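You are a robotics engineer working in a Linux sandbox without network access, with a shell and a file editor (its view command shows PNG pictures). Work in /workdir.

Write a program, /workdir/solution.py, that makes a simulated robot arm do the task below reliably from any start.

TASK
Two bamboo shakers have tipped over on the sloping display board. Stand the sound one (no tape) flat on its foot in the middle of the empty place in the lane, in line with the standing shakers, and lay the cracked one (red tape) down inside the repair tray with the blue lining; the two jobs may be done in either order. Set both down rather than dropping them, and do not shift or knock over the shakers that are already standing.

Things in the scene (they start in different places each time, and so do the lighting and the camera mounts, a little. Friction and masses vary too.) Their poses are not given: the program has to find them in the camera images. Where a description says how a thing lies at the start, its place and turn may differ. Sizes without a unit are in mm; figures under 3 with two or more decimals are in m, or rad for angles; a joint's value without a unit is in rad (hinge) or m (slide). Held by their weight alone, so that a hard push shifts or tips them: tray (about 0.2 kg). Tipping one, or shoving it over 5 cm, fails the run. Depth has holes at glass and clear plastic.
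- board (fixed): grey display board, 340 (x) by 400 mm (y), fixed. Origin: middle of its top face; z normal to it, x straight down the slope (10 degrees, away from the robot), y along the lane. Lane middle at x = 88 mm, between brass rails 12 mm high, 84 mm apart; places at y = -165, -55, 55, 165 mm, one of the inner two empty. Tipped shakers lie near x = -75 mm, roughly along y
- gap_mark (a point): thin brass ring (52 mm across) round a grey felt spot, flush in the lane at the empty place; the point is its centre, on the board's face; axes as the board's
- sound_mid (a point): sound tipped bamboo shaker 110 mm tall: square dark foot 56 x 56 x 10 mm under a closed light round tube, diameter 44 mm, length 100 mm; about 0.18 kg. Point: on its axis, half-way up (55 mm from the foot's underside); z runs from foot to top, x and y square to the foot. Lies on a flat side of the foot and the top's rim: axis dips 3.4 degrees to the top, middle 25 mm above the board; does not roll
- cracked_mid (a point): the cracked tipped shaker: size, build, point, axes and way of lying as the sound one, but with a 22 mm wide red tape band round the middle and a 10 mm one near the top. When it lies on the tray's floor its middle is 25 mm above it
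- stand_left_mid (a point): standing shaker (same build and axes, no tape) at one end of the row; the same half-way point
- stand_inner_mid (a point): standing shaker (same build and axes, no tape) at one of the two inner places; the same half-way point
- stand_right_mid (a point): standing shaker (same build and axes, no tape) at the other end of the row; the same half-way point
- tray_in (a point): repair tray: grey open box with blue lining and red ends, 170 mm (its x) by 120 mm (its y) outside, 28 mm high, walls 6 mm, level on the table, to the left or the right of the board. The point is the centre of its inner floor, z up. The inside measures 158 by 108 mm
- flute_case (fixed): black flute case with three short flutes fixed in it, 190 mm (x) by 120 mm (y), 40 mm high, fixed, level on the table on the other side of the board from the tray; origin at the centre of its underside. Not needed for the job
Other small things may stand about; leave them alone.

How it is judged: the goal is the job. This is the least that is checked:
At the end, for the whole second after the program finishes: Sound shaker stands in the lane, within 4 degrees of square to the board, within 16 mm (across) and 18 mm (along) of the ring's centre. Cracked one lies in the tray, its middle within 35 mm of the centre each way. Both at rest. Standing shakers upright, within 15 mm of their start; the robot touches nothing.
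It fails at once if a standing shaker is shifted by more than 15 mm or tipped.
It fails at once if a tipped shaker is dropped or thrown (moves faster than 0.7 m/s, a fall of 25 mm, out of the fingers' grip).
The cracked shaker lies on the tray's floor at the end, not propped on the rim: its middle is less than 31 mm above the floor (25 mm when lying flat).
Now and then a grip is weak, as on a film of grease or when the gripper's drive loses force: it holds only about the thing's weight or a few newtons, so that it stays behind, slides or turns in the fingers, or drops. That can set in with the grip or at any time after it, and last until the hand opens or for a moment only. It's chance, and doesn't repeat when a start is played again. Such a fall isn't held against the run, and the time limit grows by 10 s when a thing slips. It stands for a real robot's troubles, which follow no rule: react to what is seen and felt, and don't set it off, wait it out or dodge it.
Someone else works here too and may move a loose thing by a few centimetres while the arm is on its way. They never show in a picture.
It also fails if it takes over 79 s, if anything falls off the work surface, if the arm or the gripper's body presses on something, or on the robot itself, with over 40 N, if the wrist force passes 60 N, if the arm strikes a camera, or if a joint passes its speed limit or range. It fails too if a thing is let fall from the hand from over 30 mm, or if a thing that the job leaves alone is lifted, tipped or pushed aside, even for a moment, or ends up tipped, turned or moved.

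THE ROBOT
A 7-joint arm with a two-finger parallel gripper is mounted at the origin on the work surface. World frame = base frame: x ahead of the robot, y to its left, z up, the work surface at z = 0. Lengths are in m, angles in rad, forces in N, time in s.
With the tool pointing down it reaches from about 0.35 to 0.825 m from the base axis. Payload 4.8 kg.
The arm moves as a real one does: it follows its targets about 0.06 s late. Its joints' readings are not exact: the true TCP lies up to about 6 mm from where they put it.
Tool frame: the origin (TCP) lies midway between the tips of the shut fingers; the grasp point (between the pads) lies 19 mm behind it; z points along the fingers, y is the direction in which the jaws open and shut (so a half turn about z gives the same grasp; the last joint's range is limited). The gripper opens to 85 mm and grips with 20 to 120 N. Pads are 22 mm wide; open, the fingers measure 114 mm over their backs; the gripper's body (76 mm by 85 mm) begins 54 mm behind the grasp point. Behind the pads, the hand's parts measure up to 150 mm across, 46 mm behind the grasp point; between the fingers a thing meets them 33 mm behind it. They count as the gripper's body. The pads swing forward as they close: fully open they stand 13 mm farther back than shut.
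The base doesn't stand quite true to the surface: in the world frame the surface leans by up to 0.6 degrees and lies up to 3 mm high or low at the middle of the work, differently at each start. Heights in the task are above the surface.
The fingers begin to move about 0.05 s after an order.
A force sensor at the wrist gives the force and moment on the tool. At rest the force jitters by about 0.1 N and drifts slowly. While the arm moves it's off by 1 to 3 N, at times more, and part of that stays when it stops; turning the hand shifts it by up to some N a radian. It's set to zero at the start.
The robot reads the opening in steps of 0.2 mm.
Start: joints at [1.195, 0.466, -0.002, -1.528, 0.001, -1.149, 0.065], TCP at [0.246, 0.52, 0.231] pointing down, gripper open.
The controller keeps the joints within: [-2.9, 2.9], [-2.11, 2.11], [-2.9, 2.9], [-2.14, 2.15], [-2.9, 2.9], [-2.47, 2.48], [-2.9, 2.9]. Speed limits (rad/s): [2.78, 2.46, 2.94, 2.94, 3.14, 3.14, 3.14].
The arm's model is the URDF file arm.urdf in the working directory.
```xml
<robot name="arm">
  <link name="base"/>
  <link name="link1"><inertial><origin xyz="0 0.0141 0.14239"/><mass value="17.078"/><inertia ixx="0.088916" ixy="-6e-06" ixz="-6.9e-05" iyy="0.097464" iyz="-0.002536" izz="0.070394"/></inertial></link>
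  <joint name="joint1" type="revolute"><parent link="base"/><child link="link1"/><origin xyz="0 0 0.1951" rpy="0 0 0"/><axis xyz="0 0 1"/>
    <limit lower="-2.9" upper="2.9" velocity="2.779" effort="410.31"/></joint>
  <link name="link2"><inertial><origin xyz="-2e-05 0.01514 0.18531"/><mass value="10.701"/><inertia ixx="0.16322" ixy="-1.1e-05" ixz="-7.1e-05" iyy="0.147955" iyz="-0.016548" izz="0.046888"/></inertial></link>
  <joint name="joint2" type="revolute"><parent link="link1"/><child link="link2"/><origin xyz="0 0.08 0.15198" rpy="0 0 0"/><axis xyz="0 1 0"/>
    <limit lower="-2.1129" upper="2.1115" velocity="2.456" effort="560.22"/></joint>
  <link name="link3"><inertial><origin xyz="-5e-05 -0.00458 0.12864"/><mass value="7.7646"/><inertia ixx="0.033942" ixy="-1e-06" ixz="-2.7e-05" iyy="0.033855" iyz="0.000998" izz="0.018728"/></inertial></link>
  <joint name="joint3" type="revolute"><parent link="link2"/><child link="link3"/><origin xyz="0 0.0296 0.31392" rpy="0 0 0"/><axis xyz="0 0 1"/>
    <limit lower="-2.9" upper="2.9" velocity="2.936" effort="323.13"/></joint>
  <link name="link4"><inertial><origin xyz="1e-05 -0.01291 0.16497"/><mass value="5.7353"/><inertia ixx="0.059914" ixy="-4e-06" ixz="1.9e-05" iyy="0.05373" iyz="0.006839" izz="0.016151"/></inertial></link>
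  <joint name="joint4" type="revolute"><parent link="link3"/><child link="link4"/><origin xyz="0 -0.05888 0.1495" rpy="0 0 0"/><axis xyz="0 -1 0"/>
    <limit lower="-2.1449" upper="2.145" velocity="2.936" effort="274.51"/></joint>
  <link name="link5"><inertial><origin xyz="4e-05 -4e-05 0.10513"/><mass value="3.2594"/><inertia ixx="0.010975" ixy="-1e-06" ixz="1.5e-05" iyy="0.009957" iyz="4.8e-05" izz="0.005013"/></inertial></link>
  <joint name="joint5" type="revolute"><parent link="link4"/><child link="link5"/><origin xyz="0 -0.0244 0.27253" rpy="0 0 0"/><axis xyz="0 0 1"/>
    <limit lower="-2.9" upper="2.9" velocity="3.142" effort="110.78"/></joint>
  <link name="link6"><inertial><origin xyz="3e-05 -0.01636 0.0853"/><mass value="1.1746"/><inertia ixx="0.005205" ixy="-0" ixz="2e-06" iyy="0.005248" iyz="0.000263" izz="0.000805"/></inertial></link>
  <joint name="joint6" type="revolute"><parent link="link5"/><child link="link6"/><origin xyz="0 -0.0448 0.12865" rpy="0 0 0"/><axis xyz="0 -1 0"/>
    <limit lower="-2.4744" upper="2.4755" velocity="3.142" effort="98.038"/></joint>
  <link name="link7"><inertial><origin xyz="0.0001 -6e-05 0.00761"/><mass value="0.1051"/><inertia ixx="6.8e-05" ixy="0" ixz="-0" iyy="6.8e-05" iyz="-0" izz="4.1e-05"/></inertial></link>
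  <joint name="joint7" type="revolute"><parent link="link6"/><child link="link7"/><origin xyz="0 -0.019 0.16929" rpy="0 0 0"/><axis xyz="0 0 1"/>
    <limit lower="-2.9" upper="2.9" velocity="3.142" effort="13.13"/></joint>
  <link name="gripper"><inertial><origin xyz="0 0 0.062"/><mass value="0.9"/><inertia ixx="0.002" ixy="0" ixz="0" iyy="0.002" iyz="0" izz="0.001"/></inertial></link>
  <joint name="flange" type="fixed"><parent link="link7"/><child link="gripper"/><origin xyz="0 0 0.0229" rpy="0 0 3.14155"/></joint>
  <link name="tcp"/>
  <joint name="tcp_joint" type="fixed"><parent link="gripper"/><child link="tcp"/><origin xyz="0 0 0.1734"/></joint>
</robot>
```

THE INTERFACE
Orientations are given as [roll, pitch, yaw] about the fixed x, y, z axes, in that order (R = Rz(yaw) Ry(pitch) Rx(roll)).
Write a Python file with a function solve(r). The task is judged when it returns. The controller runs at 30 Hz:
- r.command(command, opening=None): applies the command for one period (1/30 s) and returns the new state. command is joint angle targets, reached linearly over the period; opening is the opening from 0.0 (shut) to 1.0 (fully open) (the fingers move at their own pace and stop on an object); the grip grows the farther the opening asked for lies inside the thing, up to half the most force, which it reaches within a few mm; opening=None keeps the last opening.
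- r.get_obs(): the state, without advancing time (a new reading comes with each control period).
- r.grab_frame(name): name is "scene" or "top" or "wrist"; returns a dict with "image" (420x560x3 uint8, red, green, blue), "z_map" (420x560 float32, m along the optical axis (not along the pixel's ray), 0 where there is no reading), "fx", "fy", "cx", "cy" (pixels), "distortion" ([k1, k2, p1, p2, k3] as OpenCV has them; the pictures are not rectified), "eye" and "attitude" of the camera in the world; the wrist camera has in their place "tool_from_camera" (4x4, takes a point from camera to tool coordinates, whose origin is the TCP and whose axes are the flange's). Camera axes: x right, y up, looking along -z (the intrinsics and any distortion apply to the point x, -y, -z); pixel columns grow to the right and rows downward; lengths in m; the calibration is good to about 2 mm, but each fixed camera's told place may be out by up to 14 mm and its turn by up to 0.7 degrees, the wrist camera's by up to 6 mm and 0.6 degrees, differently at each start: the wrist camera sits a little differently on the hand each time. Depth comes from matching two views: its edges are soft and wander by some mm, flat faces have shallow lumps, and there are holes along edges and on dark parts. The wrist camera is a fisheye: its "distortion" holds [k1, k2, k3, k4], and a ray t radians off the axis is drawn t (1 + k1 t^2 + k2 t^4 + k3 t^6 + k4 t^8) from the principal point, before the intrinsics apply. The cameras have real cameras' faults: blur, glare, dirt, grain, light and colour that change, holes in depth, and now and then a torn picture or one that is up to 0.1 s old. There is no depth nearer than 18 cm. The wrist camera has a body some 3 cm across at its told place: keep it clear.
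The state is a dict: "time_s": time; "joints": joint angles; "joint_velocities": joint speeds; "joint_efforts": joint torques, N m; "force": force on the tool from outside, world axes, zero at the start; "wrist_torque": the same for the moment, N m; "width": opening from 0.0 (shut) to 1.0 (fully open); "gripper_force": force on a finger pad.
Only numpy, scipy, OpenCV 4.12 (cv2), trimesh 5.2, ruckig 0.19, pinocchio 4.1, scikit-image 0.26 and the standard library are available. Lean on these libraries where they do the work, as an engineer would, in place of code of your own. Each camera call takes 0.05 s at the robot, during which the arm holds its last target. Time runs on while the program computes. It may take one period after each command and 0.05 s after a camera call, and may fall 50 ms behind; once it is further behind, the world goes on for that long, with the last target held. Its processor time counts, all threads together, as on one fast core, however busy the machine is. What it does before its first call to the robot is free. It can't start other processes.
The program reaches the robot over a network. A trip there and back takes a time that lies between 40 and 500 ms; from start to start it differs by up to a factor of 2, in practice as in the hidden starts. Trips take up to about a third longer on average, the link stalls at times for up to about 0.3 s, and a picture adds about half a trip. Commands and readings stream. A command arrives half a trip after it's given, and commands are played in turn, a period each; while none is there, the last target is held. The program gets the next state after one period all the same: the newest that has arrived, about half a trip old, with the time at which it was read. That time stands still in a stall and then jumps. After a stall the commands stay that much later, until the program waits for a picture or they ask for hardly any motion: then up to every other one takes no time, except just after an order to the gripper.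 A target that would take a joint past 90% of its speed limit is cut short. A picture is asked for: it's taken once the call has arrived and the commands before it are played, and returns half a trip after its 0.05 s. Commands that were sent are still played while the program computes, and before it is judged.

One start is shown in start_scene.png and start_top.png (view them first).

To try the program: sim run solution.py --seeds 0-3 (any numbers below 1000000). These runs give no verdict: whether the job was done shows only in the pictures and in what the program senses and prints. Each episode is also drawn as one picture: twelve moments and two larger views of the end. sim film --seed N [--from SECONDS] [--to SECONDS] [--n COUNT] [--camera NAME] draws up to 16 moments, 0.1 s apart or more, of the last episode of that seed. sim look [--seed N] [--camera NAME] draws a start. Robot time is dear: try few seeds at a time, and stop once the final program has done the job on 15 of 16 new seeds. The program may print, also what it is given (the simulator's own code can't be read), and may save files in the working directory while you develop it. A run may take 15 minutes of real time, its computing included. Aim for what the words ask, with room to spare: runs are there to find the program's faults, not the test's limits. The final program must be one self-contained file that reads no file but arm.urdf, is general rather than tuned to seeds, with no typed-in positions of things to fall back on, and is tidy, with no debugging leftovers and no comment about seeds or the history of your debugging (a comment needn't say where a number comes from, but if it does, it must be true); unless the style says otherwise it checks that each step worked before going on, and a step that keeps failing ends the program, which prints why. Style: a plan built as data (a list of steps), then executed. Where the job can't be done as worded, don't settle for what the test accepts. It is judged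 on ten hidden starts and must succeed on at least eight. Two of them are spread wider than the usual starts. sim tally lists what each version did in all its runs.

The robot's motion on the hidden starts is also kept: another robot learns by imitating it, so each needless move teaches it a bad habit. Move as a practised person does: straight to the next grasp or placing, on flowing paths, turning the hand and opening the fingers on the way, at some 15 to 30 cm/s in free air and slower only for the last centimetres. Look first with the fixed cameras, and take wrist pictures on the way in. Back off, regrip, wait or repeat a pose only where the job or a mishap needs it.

View /workdir/start_scene.png

View /workdir/start_top.png

```bash
cd /workdir; ls -la; sim --help; nproc; cat arm.urdf | head -50; python -V
```

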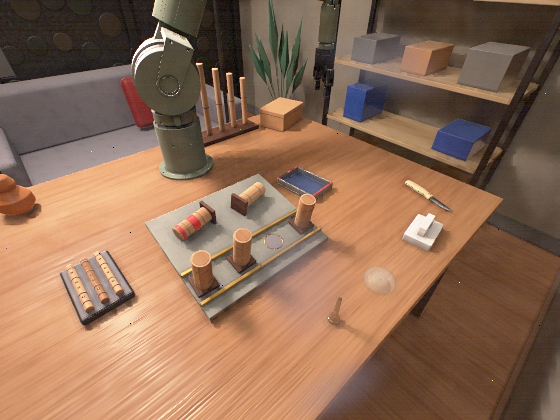

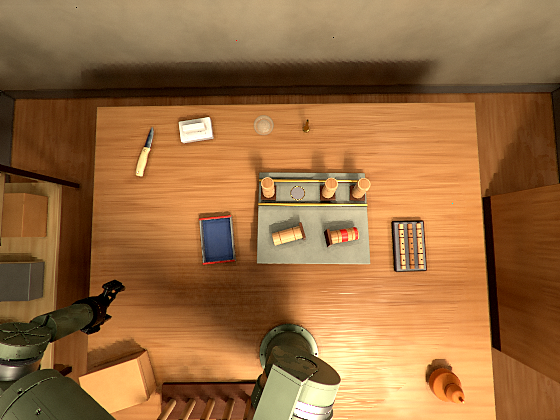

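```text
total 764
drwxr-xr-x  3 agent agent   4096 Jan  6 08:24 .
drwxr-xr-x 23 root  root    4096 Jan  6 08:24 ..
-rw-r--r--  1 agent agent   3493 Jan  1  1970 arm.urdf
drwxr-xr-x  2 agent agent   4096 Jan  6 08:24 pics
-rw-r--r--  1 agent agent 399210 Jan  1  1970 start_scene.png
-rw-r--r--  1 agent agent 362692 Jan  1  1970 start_top.png
usage: sim [-h] {run,look,film,tally} ...

positional arguments:
  {run,look,film,tally}

options:
  -h, --help            show this help message and exit
4
<robot name="arm">
  <link name="base"/>
  <link name="link1"><inertial><origin xyz="0 0.0141 0.14239"/><mass value="17.078"/><inertia ixx="0.088916" ixy="-6e-06" ixz="-6.9e-05" iyy="0.097464" iyz="-0.002536" izz="0.070394"/></inertial></link>
  <joint name="joint1" type="revolute"><parent link="base"/><child link="link1"/><origin xyz="0 0 0.1951" rpy="0 0 0"/><axis xyz="0 0 1"/>
    <limit lower="-2.9" upper="2.9" velocity="2.779" effort="410.31"/></joint>
  <link name="link2"><inertial><origin xyz="-2e-05 0.01514 0.18531"/><mass value="10.701"/><inertia ixx="0.16322" ixy="-1.1e-05" ixz="-7.1e-05" iyy="0.147955" iyz="-0.016548" izz="0.046888"/></inertial></link>
  <joint name="joint2" type="revolute"><parent link="link1"/><child link="link2"/><origin xyz="0 0.08 0.15198" rpy="0 0 0"/><axis xyz="0 1 0"/>
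    <limit lower="-2.1129" upper="2.1115" velocity="2.456" effort="560.22"/></joint>
  <link name="link3"><inertial><origin xyz="-5e-05 -0.00458 0.12864"/><mass value="7.7646"/><inertia ixx="0.033942" ixy="-1e-06" ixz="-2.7e-05" iyy="0.033855" iyz="0.000998" izz="0.018728"/></inertial></link>
  <joint name="joint3" type="revolute"><parent link="link2"/><child link="link3"/><origin xyz="0 0.0296 0.31392" rpy="0 0 0"/><axis xyz="0 0 1"/>
    <limit lower="-2.9" upper="2.9" velocity="2.936" effort="323.13"/></joint>
  <link name="link4"><inertial><origin xyz="1e-05 -0.01291 0.16497"/><mass value="5.7353"/><inertia ixx="0.059914" ixy="-4e-06" ixz="1.9e-05" iyy="0.05373" iyz="0.006839" izz="0.016151"/></inertial></link>
  <joint name="joint4" type="revolute"><parent link="link3"/><child link="link4"/><origin xyz="0 -0.05888 0.1495" rpy="0 0 0"/><axis xyz="0 -1 0"/>
    <limit lower="-2.1449" upper="2.145" velocity="2.936" effort="274.51"/></joint>
  <link name="link5"><inertial><origin xyz="4e-05 -4e-05 0.10513"/><mass value="3.2594"/><inertia ixx="0.010975" ixy="-1e-06" ixz="1.5e-05" iyy="0.009957" iyz="4.8e-05" izz="0.005013"/></inertial></link>
  <joint name="joint5" type="revolute"><parent link="link4"/><child link="link5"/><origin xyz="0 -0.0244 0.27253" rpy="0 0 0"/><axis xyz="0 0 1"/>
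    <limit lower="-2.9" upper="2.9" velocity="3.142" effort="110.78"/></joint>
  <link name="link6"><inertial><origin xyz="3e-05 -0.01636 0.0853"/><mass value="1.1746"/><inertia ixx="0.005205" ixy="-0" ixz="2e-06" iyy="0.005248" iyz="0.000263" izz="0.000805"/></inertial></link>
  <joint name="joint6" type="revolute"><parent link="link5"/><child link="link6"/><origin xyz="0 -0.0448 0.12865" rpy="0 0 0"/><axis xyz="0 -1 0"/>
    <limit lower="-2.4744" upper="2.4755" velocity="3.142" effort="98.038"/></joint>
  <link name="link7"><inertial><origin xyz="0.0001 -6e-05 0.00761"/><mass value="0.1051"/><inertia ixx="6.8e-05" ixy="0" ixz="-0" iyy="6.8e-05" iyz="-0" izz="4.1e-05"/></inertial></link>
  <joint name="joint7" type="revolute"><parent link="link6"/><child link="link7"/><origin xyz="0 -0.019 0.16929" rpy="0 0 0"/><axis xyz="0 0 1"/>
    <limit lower="-2.9" upper="2.9" velocity="3.142" effort="13.13"/></joint>
  <link name="gripper"><inertial><origin xyz="0 0 0.062"/><mass value="0.9"/><inertia ixx="0.002" ixy="0" ixz="0" iyy="0.002" iyz="0" izz="0.001"/></inertial></link>
  <joint name="flange" type="fixed"><parent link="link7"/><child link="gripper"/><origin xyz="0 0 0.0229" rpy="0 0 3.14155"/></joint>
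  <link name="tcp"/>
  <joint name="tcp_joint" type="fixed"><parent link="gripper"/><child link="tcp"/><origin xyz="0 0 0.1734"/></joint>
</robot>Python 3.13.15
```

```bash
cd /workdir; sim run --help; sim look --help; sim film --help; sim tally --help; ls pics; python -c "import matplotlib; print(matplotlib.__version__)"; pip list 2>/dev/null
```

```text
usage: sim run [-h] [--seeds SEEDS] [--film] program

positional arguments:
  program

options:
  -h, --help     show this help message and exit
  --seeds SEEDS
  --film
usage: sim look [-h] [--seed SEED] [--camera CAMERA]

options:
  -h, --help       show this help message and exit
  --seed SEED
  --camera CAMERA
usage: sim film [-h] [--seed SEED] [--from START] [--to STOP] [--n N]
                [--camera CAMERA]

options:
  -h, --help       show this help message and exit
  --seed SEED
  --from START
  --to STOP
  --n N
  --camera CAMERA
usage: sim tally [-h] [program]

positional arguments:
  program

options:
  -h, --help  show this help message and exit
Traceback (most recent call last):
  File "<string>", line 1, in <module>
    import matplotlib; print(matplotlib.__version__)
    ^^^^^^^^^^^^^^^^^
ModuleNotFoundError: No module named 'matplotlib'
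```

```bash
mkdir -p /workdir/dev/data; cd /workdir; cat > dev/probe1.py <<'E'
import numpy as np, pickle, time, os
def solve(r):
    o=r.get_obs(); print(o)
    d={'obs':o}
    for n in ['top','scene','wrist']:
        d[n]=r.grab_frame(n); print(n, r.get_obs()['time_s'], {k:(np.round(v,4) if k not in('image','z_map') else v.shape) for k,v in d[n].items()})
    k=len([f for f in os.listdir('dev/data') if f.startswith('start')])
    pickle.dump(d,open(f'dev/data/start{k}_{os.getpid()}.pkl','wb'))
E
time sim run dev/probe1.py --seeds 0-3; ls dev/data pics
```

```text
seed 0: ran (2.07 s)
  peaks (forces smoothed over 0.04 s; joint_speed as a share of its limit): {'wrist_N': 0.05, 'joint_speed': 0.0}
  printed:
    {'time_s': 0.0, 'joints': array([ 1.19538427e+00,  4.66216974e-01, -1.49562552e-03, -1.52818039e+00,
            8.60664663e-04, -1.14874103e+00,  6.46310188e-02]), 'joint_velocities': array([-1.04816460e-03, -3.81418133e-04, -8.87336397e-04,  7.93986189e-05,
            2.89853193e-04,  1.36949643e-03,  2.92910848e-04]), 'joint_efforts': array([-6.46524022e-02, -9.74215440e+01, -4.62526492e+00,  2.71444450e+01,
           -1.20529497e+00, -3.41256798e-02,  3.59912996e-03]), 'force': array([0., 0., 0.]), 'wrist_torque': array([-0.00312309, -0.00202013, -0.00469762]), 'gripper_force': 0.0, 'width': 1.0003747072599531}
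    top 0.1833 {'image': (420, 560, 3), 'z_map': (420, 560), 'fx': np.float64(320.4075), 'fy': np.float64(320.4512), 'cx': np.float64(281.2413), 'cy': np.float64(205.6675), 'distortion': array([-0.033 ,  0.0374,  0.0003, -0.0001, -0.013 ]), 'eye': array([0.4275, 0.0208, 1.2204]), 'attitude': array([ 0.1122,  0.0042, -1.5838])}
    scene 0.4333 {'image': (420, 560, 3), 'z_map': (420, 560), 'fx': np.float64(290.6556), 'fy': np.float64(290.6556), 'cx': np.float64(279.5), 'cy': np.float64(209.5), 'distortion': array([ 0.001 , -0.0002,  0.    ,  0.    ,  0.    ]), 'eye': array([ 1.0229, -0.419 ,  0.6399]), 'attitude': array([ 0.8768, -0.0074,  0.822 ])}
    wrist 0.6917 {'image': (420, 560, 3), 'z_map': (420, 560), 'fx': np.float64(262.1675), 'fy': np.float64(262.2725), 'cx': np.float64(288.9605), 'cy': np.float64(208.8175), 'distortion': array([-0.0232, -0.0004, -0.0001, -0.0005]), 'tool_from_camera': array([[ 5.000e-04,  9.527e-01,  3.039e-01,  7.860e-02],
           [ 1.000e+00, -4.000e-04, -2.000e-04,  9.400e-03],
           [-1.000e-04,  3.039e-01, -9.527e-01, -1.432e-01],
           [ 0.000e+00,  0.000e+00,  0.000e+00,  1.000e+00]])}
seed 1: ran (1.88 s)
  peaks (forces smoothed over 0.04 s; joint_speed as a share of its limit): {'wrist_N': 0.02, 'joint_speed': 0.0}
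  printed:
    {'time_s': 0.0, 'joints': array([ 1.19541290e+00,  4.66229995e-01, -1.52187375e-03, -1.52820327e+00,
            8.67464191e-04, -1.14869008e+00,  6.45918369e-02]), 'joint_velocities': array([-9.14205741e-04, -5.10536337e-05,  1.14192743e-03,  1.21696827e-03,
            9.10927294e-04,  1.53161649e-05,  3.74952098e-04]), 'joint_efforts': array([-6.53900996e-01, -7.36362508e+01, -4.71245773e+00,  2.72835706e+01,
           -1.22294120e+00, -3.80914959e-03,  3.58054292e-03]), 'force': array([0., 0., 0.]), 'wrist_torque': array([ 0.00463566, -0.01060617,  0.00313794]), 'gripper_force': 0.0, 'width': 1.0003747072599531}
    top 0.15 {'image': (420, 560, 3), 'z_map': (420, 560), 'fx': np.float64(320.4075), 'fy': np.float64(320.4512), 'cx': np.float64(281.2413), 'cy': np.float64(205.6675), 'distortion': array([-0.033 ,  0.0374,  0.0003, -0.0001, -0.013 ]), 'eye': array([0.4092, 0.0415, 1.2342]), 'attitude': array([ 0.113 ,  0.0066, -1.591 ])}
    scene 0.3417 {'image': (420, 560, 3), 'z_map': (420, 560), 'fx': np.float64(290.6556), 'fy': np.float64(290.6556), 'cx': np.float64(279.5), 'cy': np.float64(209.5), 'distortion': array([ 0.001 , -0.0002,  0.    ,  0.    ,  0.    ]), 'eye': array([ 1.0344, -0.4364,  0.5914]), 'attitude': array([ 0.9204, -0.0031,  0.8008])}
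    wrist 0.5333 {'image': (420, 560, 3), 'z_map': (420, 560), 'fx': np.float64(262.1675), 'fy': np.float64(262.2725), 'cx': np.float64(288.9605), 'cy': np.float64(208.8175), 'distortion': array([-0.0232, -0.0004, -0.0001, -0.0005]), 'tool_from_camera': array([[ 5.000e-04,  9.527e-01,  3.039e-01,  7.860e-02],
           [ 1.000e+00, -4.000e-04, -2.000e-04,  9.400e-03],
           [-1.000e-04,  3.039e-01, -9.527e-01, -1.432e-01],
           [ 0.000e+00,  0.000e+00,  0.000e+00,  1.000e+00]])}
seed 2: ran (2.17 s)
  peaks (forces smoothed over 0.04 s; joint_speed as a share of its limit): {'wrist_N': 0.04, 'joint_speed': 0.0}
  printed:
    {'time_s': 0.0, 'joints': array([ 1.19542899e+00,  4.66237556e-01, -1.51085016e-03, -1.52818134e+00,
            8.44564409e-04, -1.14867219e+00,  6.46049222e-02]), 'joint_velocities': array([ 7.52591986e-04,  2.40327355e-04,  5.84216172e-04, -1.00995347e-03,
            6.45258107e-05,  8.12613868e-04,  3.70605001e-04]), 'joint_efforts': array([ 6.58332816e-02, -9.76267753e+01, -4.60474515e+00,  2.71128285e+01,
           -1.19982358e+00, -3.72145082e-02, -6.35961581e-04]), 'force': array([0., 0., 0.]), 'wrist_torque': array([ 0.00116747,  0.00609079, -0.00331727]), 'gripper_force': 0.0, 'width': 1.0003747072599531}
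    top 0.2083 {'image': (420, 560, 3), 'z_map': (420, 560), 'fx': np.float64(320.4075), 'fy': np.float64(320.4512), 'cx': np.float64(281.2413), 'cy': np.float64(205.6675), 'distortion': array([-0.033 ,  0.0374,  0.0003, -0.0001, -0.013 ]), 'eye': array([0.4151, 0.0448, 1.2483]), 'attitude': array([ 0.1219, -0.0176, -1.56  ])}
    scene 0.5083 {'image': (420, 560, 3), 'z_map': (420, 560), 'fx': np.float64(290.6556), 'fy': np.float64(290.6556), 'cx': np.float64(279.5), 'cy': np.float64(209.5), 'distortion': array([ 0.001 , -0.0002,  0.    ,  0.    ,  0.    ]), 'eye': array([ 1.0379, -0.4057,  0.614 ]), 'attitude': array([0.8765, 0.0094, 0.8368])}
    wrist 0.7917 {'image': (420, 560, 3), 'z_map': (420, 560), 'fx': np.float64(262.1675), 'fy': np.float64(262.2725), 'cx': np.float64(288.9605), 'cy': np.float64(208.8175), 'distortion': array([-0.0232, -0.0004, -0.0001, -0.0005]), 'tool_from_camera': array([[ 5.000e-04,  9.527e-01,  3.039e-01,  7.860e-02],
           [ 1.000e+00, -4.000e-04, -2.000e-04,  9.400e-03],
           [-1.000e-04,  3.039e-01, -9.527e-01, -1.432e-01],
           [ 0.000e+00,  0.000e+00,  0.000e+00,  1.000e+00]])}
seed 3: ran (2.08 s)
  peaks (forces smoothed over 0.04 s; joint_speed as a share of its limit): {'wrist_N': 0.05, 'joint_speed': 0.0}
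  printed:
    {'time_s': 0.0, 'joints': array([ 1.19539988e+00,  4.66234562e-01, -1.53528280e-03, -1.52818385e+00,
            8.91459980e-04, -1.14869862e+00,  6.46113437e-02]), 'joint_velocities': array([ 1.19470096e-04,  5.54827942e-04, -1.39793358e-04, -7.46332119e-04,
            1.07063295e-04, -4.07257886e-04, -7.39997972e-05]), 'joint_efforts': array([ 7.35595603e-01, -7.43982873e+01, -4.31141465e+00,  2.71208278e+01,
           -1.17268492e+00, -3.22317130e-02,  4.35419814e-03]), 'force': array([0., 0., 0.]), 'wrist_torque': array([-0.00308523, -0.00428903, -0.00655867]), 'gripper_force': 0.0, 'width': 1.0003747072599531}
    top 0.1917 {'image': (420, 560, 3), 'z_map': (420, 560), 'fx': np.float64(320.4075), 'fy': np.float64(320.4512), 'cx': np.float64(281.2413), 'cy': np.float64(205.6675), 'distortion': array([-0.033 ,  0.0374,  0.0003, -0.0001, -0.013 ]), 'eye': array([0.4181, 0.0344, 1.2424]), 'attitude': array([ 0.0973,  0.0063, -1.5471])}
    scene 0.45 {'image': (420, 560, 3), 'z_map': (420, 560), 'fx': np.float64(290.6556), 'fy': np.float64(290.6556), 'cx': np.float64(279.5), 'cy': np.float64(209.5), 'distortion': array([ 0.001 , -0.0002,  0.    ,  0.    ,  0.    ]), 'eye': array([ 1.0352, -0.4183,  0.6208]), 'attitude': array([ 0.865 , -0.0033,  0.8326])}
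    wrist 0.7083 {'image': (420, 560, 3), 'z_map': (420, 560), 'fx': np.float64(262.1675), 'fy': np.float64(262.2725), 'cx': np.float64(288.9605), 'cy': np.float64(208.8175), 'distortion': array([-0.0232, -0.0004, -0.0001, -0.0005]), 'tool_from_camera': array([[ 5.000e-04,  9.527e-01,  3.039e-01,  7.860e-02],
           [ 1.000e+00, -4.000e-04, -2.000e-04,  9.400e-03],
           [-1.000e-04,  3.039e-01, -9.527e-01, -1.432e-01],
           [ 0.000e+00,  0.000e+00,  0.000e+00,  1.000e+00]])}
4 run
dev/data:
start0_975.pkl
start1_971.pkl
start2_972.pkl
start3_973.pkl

pics:

real	0m4.437s
user	0m0.019s
sys	0m0.005s
```

```bash
cd /workdir; cat > dev/view.py <<'E'
import pickle,glob,cv2,numpy as np
from scipy.spatial.transform import Rotation as Rot
rows=[]
for f in sorted(glob.glob('dev/data/start*')):
    d=pickle.load(open(f,'rb'))
    rows.append(np.hstack([d[n]['image'][:,:,::-1] for n in ['top','scene','wrist']]))
cv2.imwrite('dev/a.png',np.vstack(rows))
d=pickle.load(open(sorted(glob.glob('dev/data/start*'))[0],'rb'))
out=[]
for n in ['top','scene']:
    f=d[n]
    K=np.array([[f['fx'],0,f['cx']],[0,f['fy'],f['cy']],[0,0,1]])
    u,v=np.meshgrid(np.arange(560.),np.arange(420.))
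    xy=cv2.undistortPoints(np.stack([u,v],-1).reshape(-1,1,2),K,np.array(f['distortion'])).reshape(420,560,2)
    z=f['z_map']
    P=np.stack([xy[...,0]*z,-xy[...,1]*z,-z],-1)@Rot.from_euler('xyz',f['attitude']).as_matrix().T+f['eye']
    h=cv2.applyColorMap(np.clip((P[...,2]+.02)/.22*255,0,255).astype(np.uint8),cv2.COLORMAP_TURBO); h[z==0]=0
    sl=(slice(130,310),slice(170,450)) if n=='top' else (slice(150,330),slice(80,360))
    out.append(np.hstack([cv2.resize(a[sl],None,fx=3,fy=3,interpolation=cv2.INTER_NEAREST) for a in (f['image'][:,:,::-1],h)]))
    if n=='top':
        print(np.round(P[165:275:4,300:345:11]*1000).reshape(28,-1).astype(int))
cv2.imwrite('dev/b.png',np.vstack(out))
E
python dev/view.py
```

View /workdir/dev/a.png

View /workdir/dev/b.png

```text
[[ 670  -18  142  697  -66   25  696 -108   36  672 -134  142  704 -197
     8]
 [ 652  -18  156  680  -66   30  679 -107   40  655 -132  155  688 -197
    10]
 [ 638  -18  160  662  -65   43  664 -108   39  641 -132  156  675 -200
    -3]
 [ 631  -20  123  648  -66   40  418   34 1242  631 -135  134  657 -198
     6]
 [ 624  -22   81  632  -66   42  630 -106   55  630 -146   64  641 -197
     9]
 [ 613  -24   58  615  -66   47  614 -106   59  617 -148   51  626 -198
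     4]
 [ 599  -24   51  600  -66   50  600 -106   55  601 -148   55  609 -197
    10]
 [ 584  -25   50  585  -66   49  584 -106   59  586 -148   55  594 -198
     7]
 [ 569  -25   48  570  -67   44  571 -108   48  571 -148   57  579 -199
     3]
 [ 553  -25   52  554  -66   58  556 -108   48  556 -148   54  563 -199
     1]
 [ 537  -25   63  539  -66   56  539 -106   64  541 -148   55  547 -199
     3]
 [ 518  -23  106  523  -66   62  524 -107   60  524 -146   70  530 -196
    17]
 [ 504  -23  112  418   34 1242  509 -107   63  510 -147   63  516 -198
     7]
 [ 490  -23  113  490  -62  114  495 -108   56  496 -148   59  501 -200
     0]
 [ 475  -23  116  476  -62  119  478 -101  108  480 -146   70  485 -199
     4]
 [ 463  -26   66  462  -62  115  463 -101  109  466 -146   70  469 -199
     5]
 [ 418   34 1242  449  -66   74  450 -103   98  451 -145   79  454 -199
     3]
 [ 434  -26   75  435  -66   76  436 -105   80  437 -145   80  439 -199
     7]
 [ 419  -26   78  420  -66   83  421 -105   83  422 -146   74  423 -199
     3]
 [ 405  -27   76  406  -66   75  407 -106   76  408 -145   79  408 -199
     4]
 [ 391  -26   93  392  -66   88  392 -106   78  394 -144   88  393 -199
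     6]
 [ 374  -31    5  376  -69   51  376 -115    8  418   34 1242  378 -199
     7]
 [ 359  -31    8  359  -74   -2  360 -116    2  361 -158    0  362 -199
     6]
 [ 343  -32   -3  344  -73    5  345 -116    2  346 -158    2  347 -200
     4]
 [ 328  -32    0  329  -74    2  330 -115    6  331 -158    2  332 -200
     5]
 [ 313  -32    0  314  -74    4  315 -116    1  316 -158    0  317 -200
     3]
 [ 418   34 1242  298  -75   -4  300 -116    5  301 -158    5  301 -201
    -1]
 [ 282  -33   -1  285  -74   13  284 -117   -3  285 -159    0  286 -201
     0]]
```

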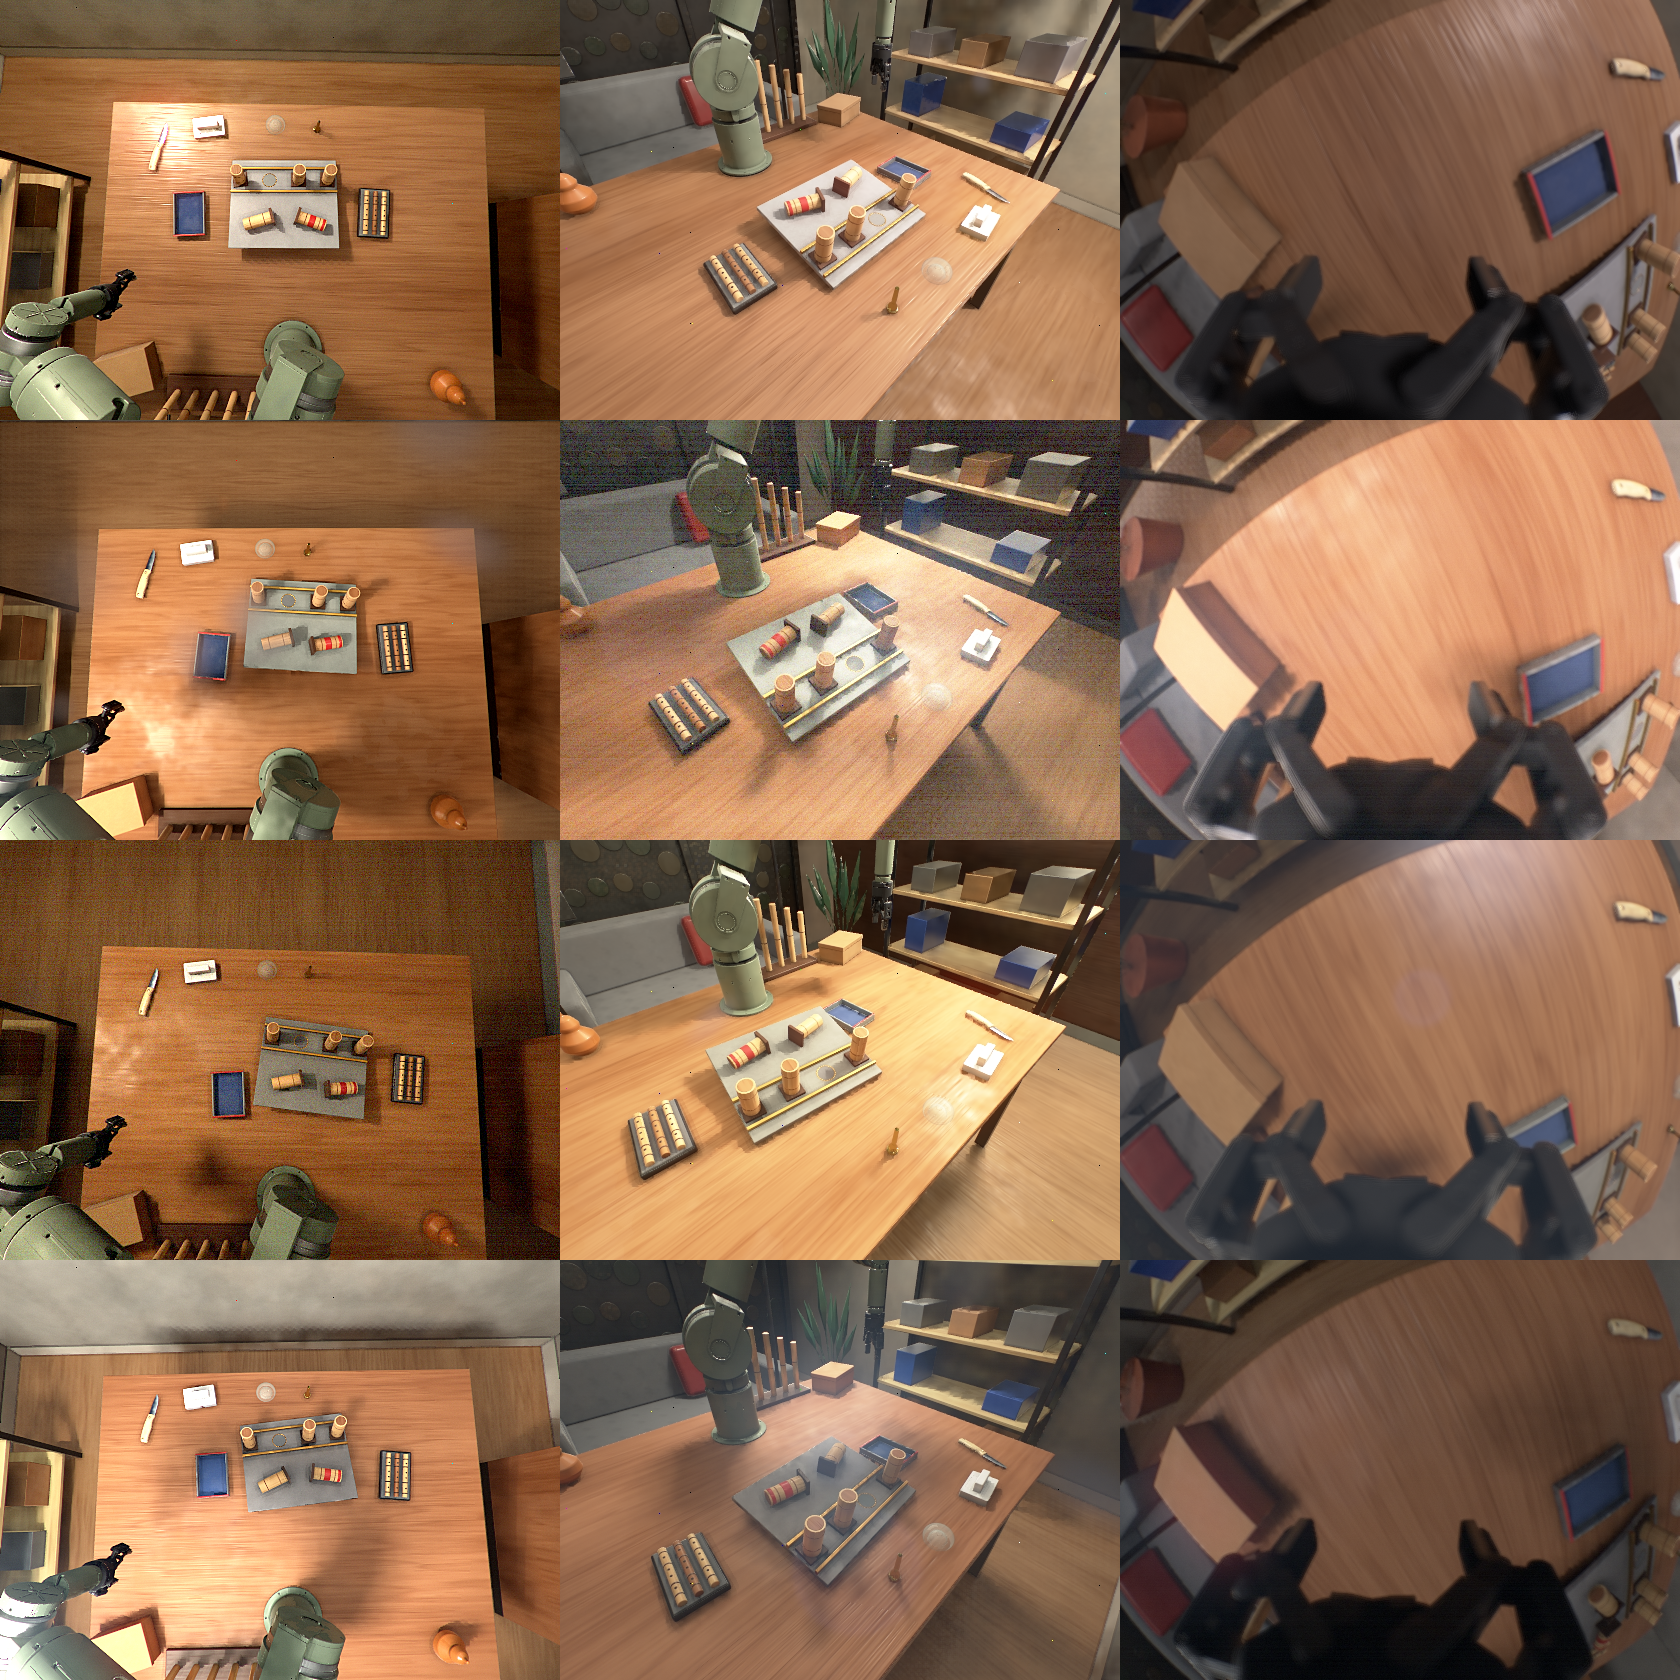

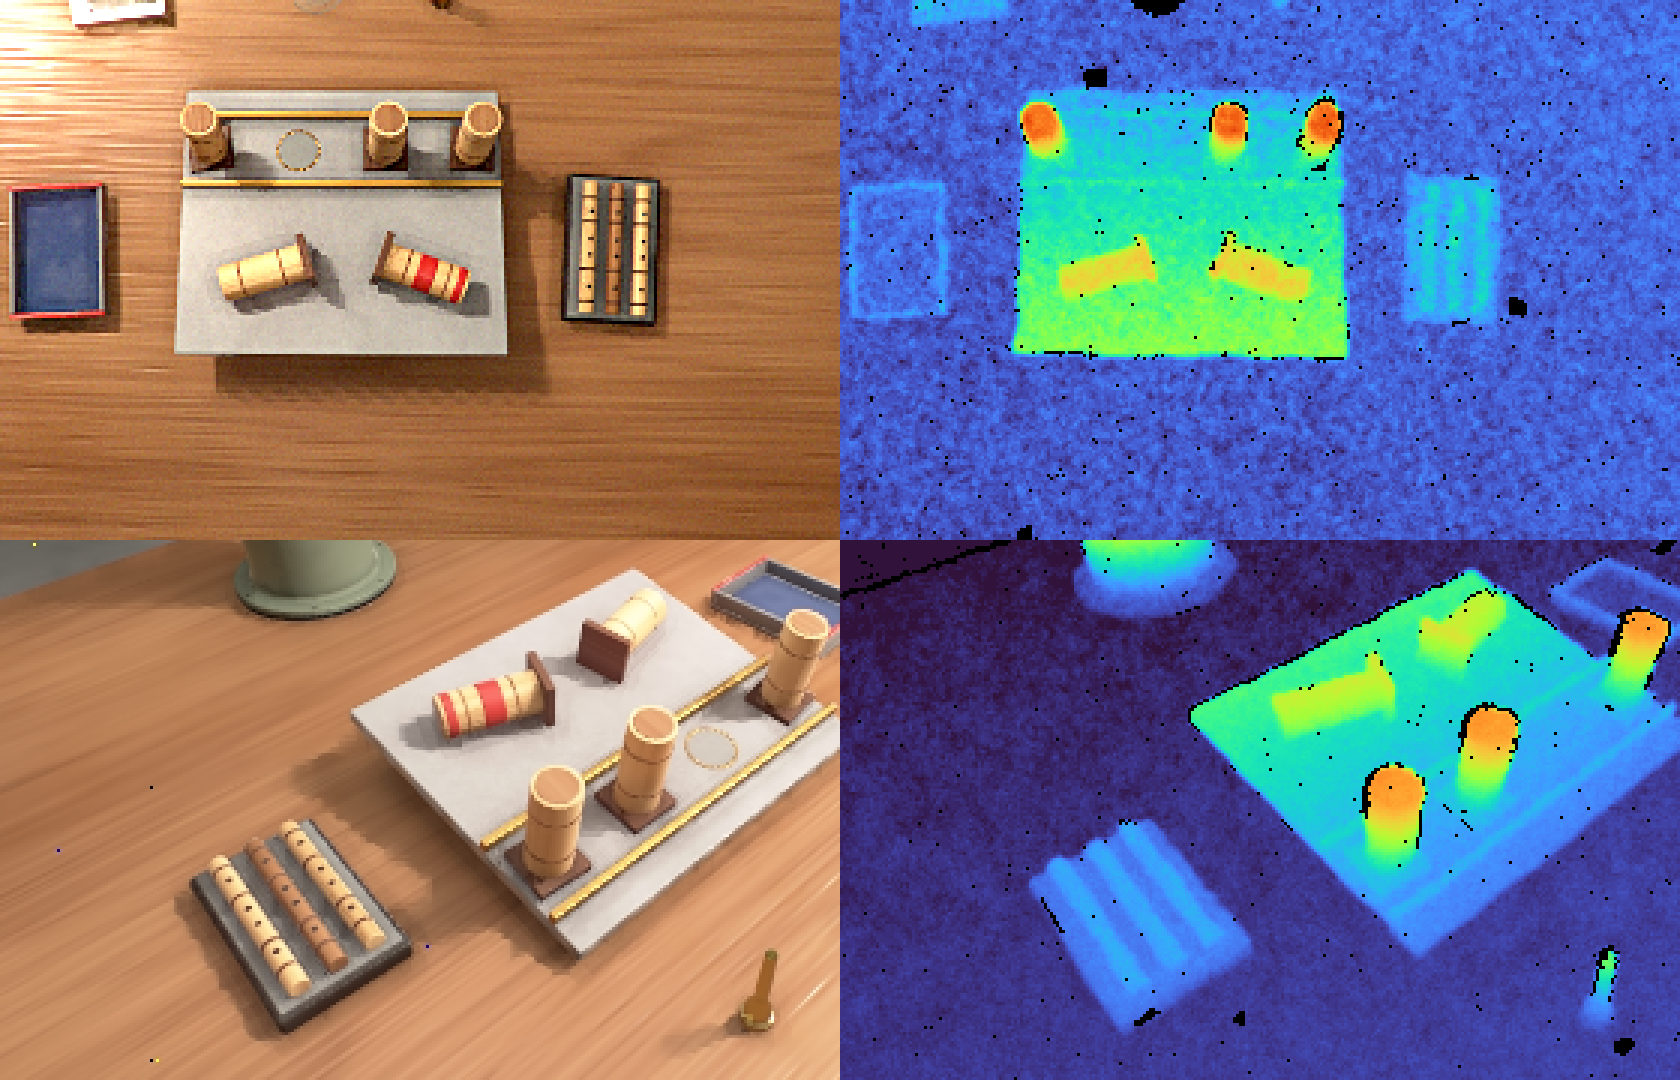

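```bash
cd /workdir; for s in $(seq 4 27); do sim look --seed $s --camera top; done | tail -3; ls pics; python - <<'E'
import cv2,glob,numpy as np
fs=sorted(glob.glob('pics/*top*'))
ims=[cv2.imread(f) for f in fs]; print(ims[0].shape)
ims=[cv2.resize(i[100:330,130:470],None,fx=1.3,fy=1.3) for i in ims][:24]
cv2.imwrite('dev/a.png',np.vstack([np.hstack(ims[i:i+4]) for i in range(0,24,4)]))
E
```

View /workdir/dev/a.png

```text
picture: /workdir/pics/look_22.png
picture: /workdir/pics/look_23.png
picture: /workdir/pics/look_24.png
look_1.png
look_10.png
look_11.png
look_12.png
look_13.png
look_14.png
look_15.png
look_16.png
look_17.png
look_18.png
look_19.png
look_2.png
look_20.png
look_21.png
look_22.png
look_23.png
look_24.png
look_3.png
look_4.png
look_5.png
look_6.png
look_7.png
look_8.png
look_9.png
Traceback (most recent call last):
  File "<stdin>", line 3, in <module>
IndexError: list index out of range
```

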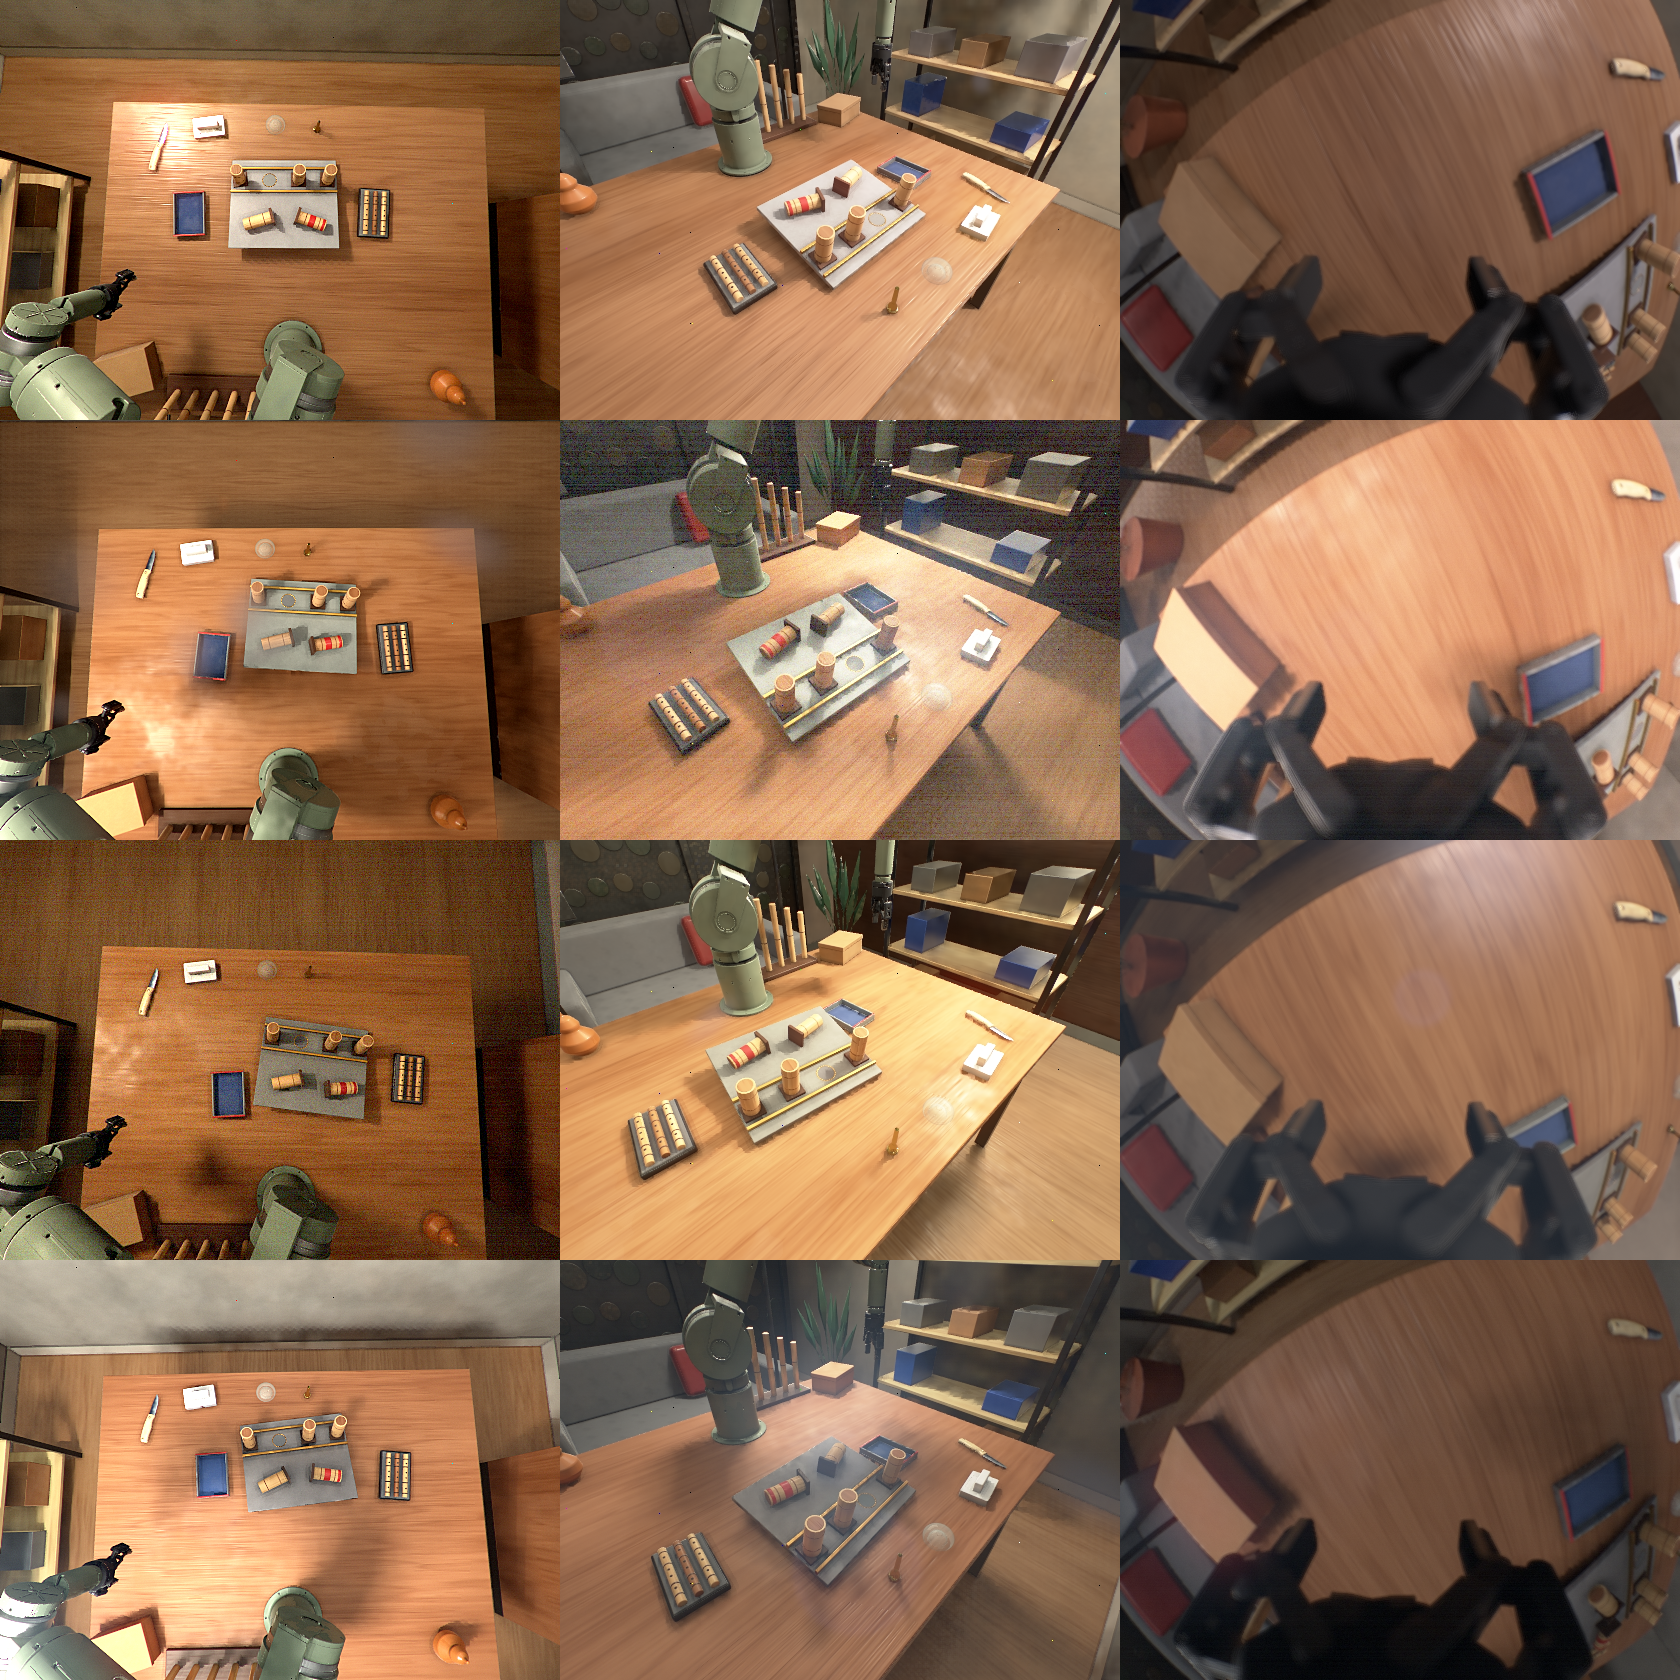

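```bash
cd /workdir; python - <<'E'
import cv2,glob,numpy as np
ims=[cv2.imread(f'pics/look_{i}.png') for i in range(1,25)]; print(ims[0].shape)
s=ims[0].shape[1]/560
ims=[cv2.resize(i[int(100*s):int(330*s),int(130*s):int(470*s)],(442,299)) for i in ims][:24]
cv2.imwrite('dev/a.png',np.vstack([np.hstack(ims[i:i+4]) for i in range(0,24,4)]))
E
```

View /workdir/dev/a.png

```text
(420, 560, 3)
```

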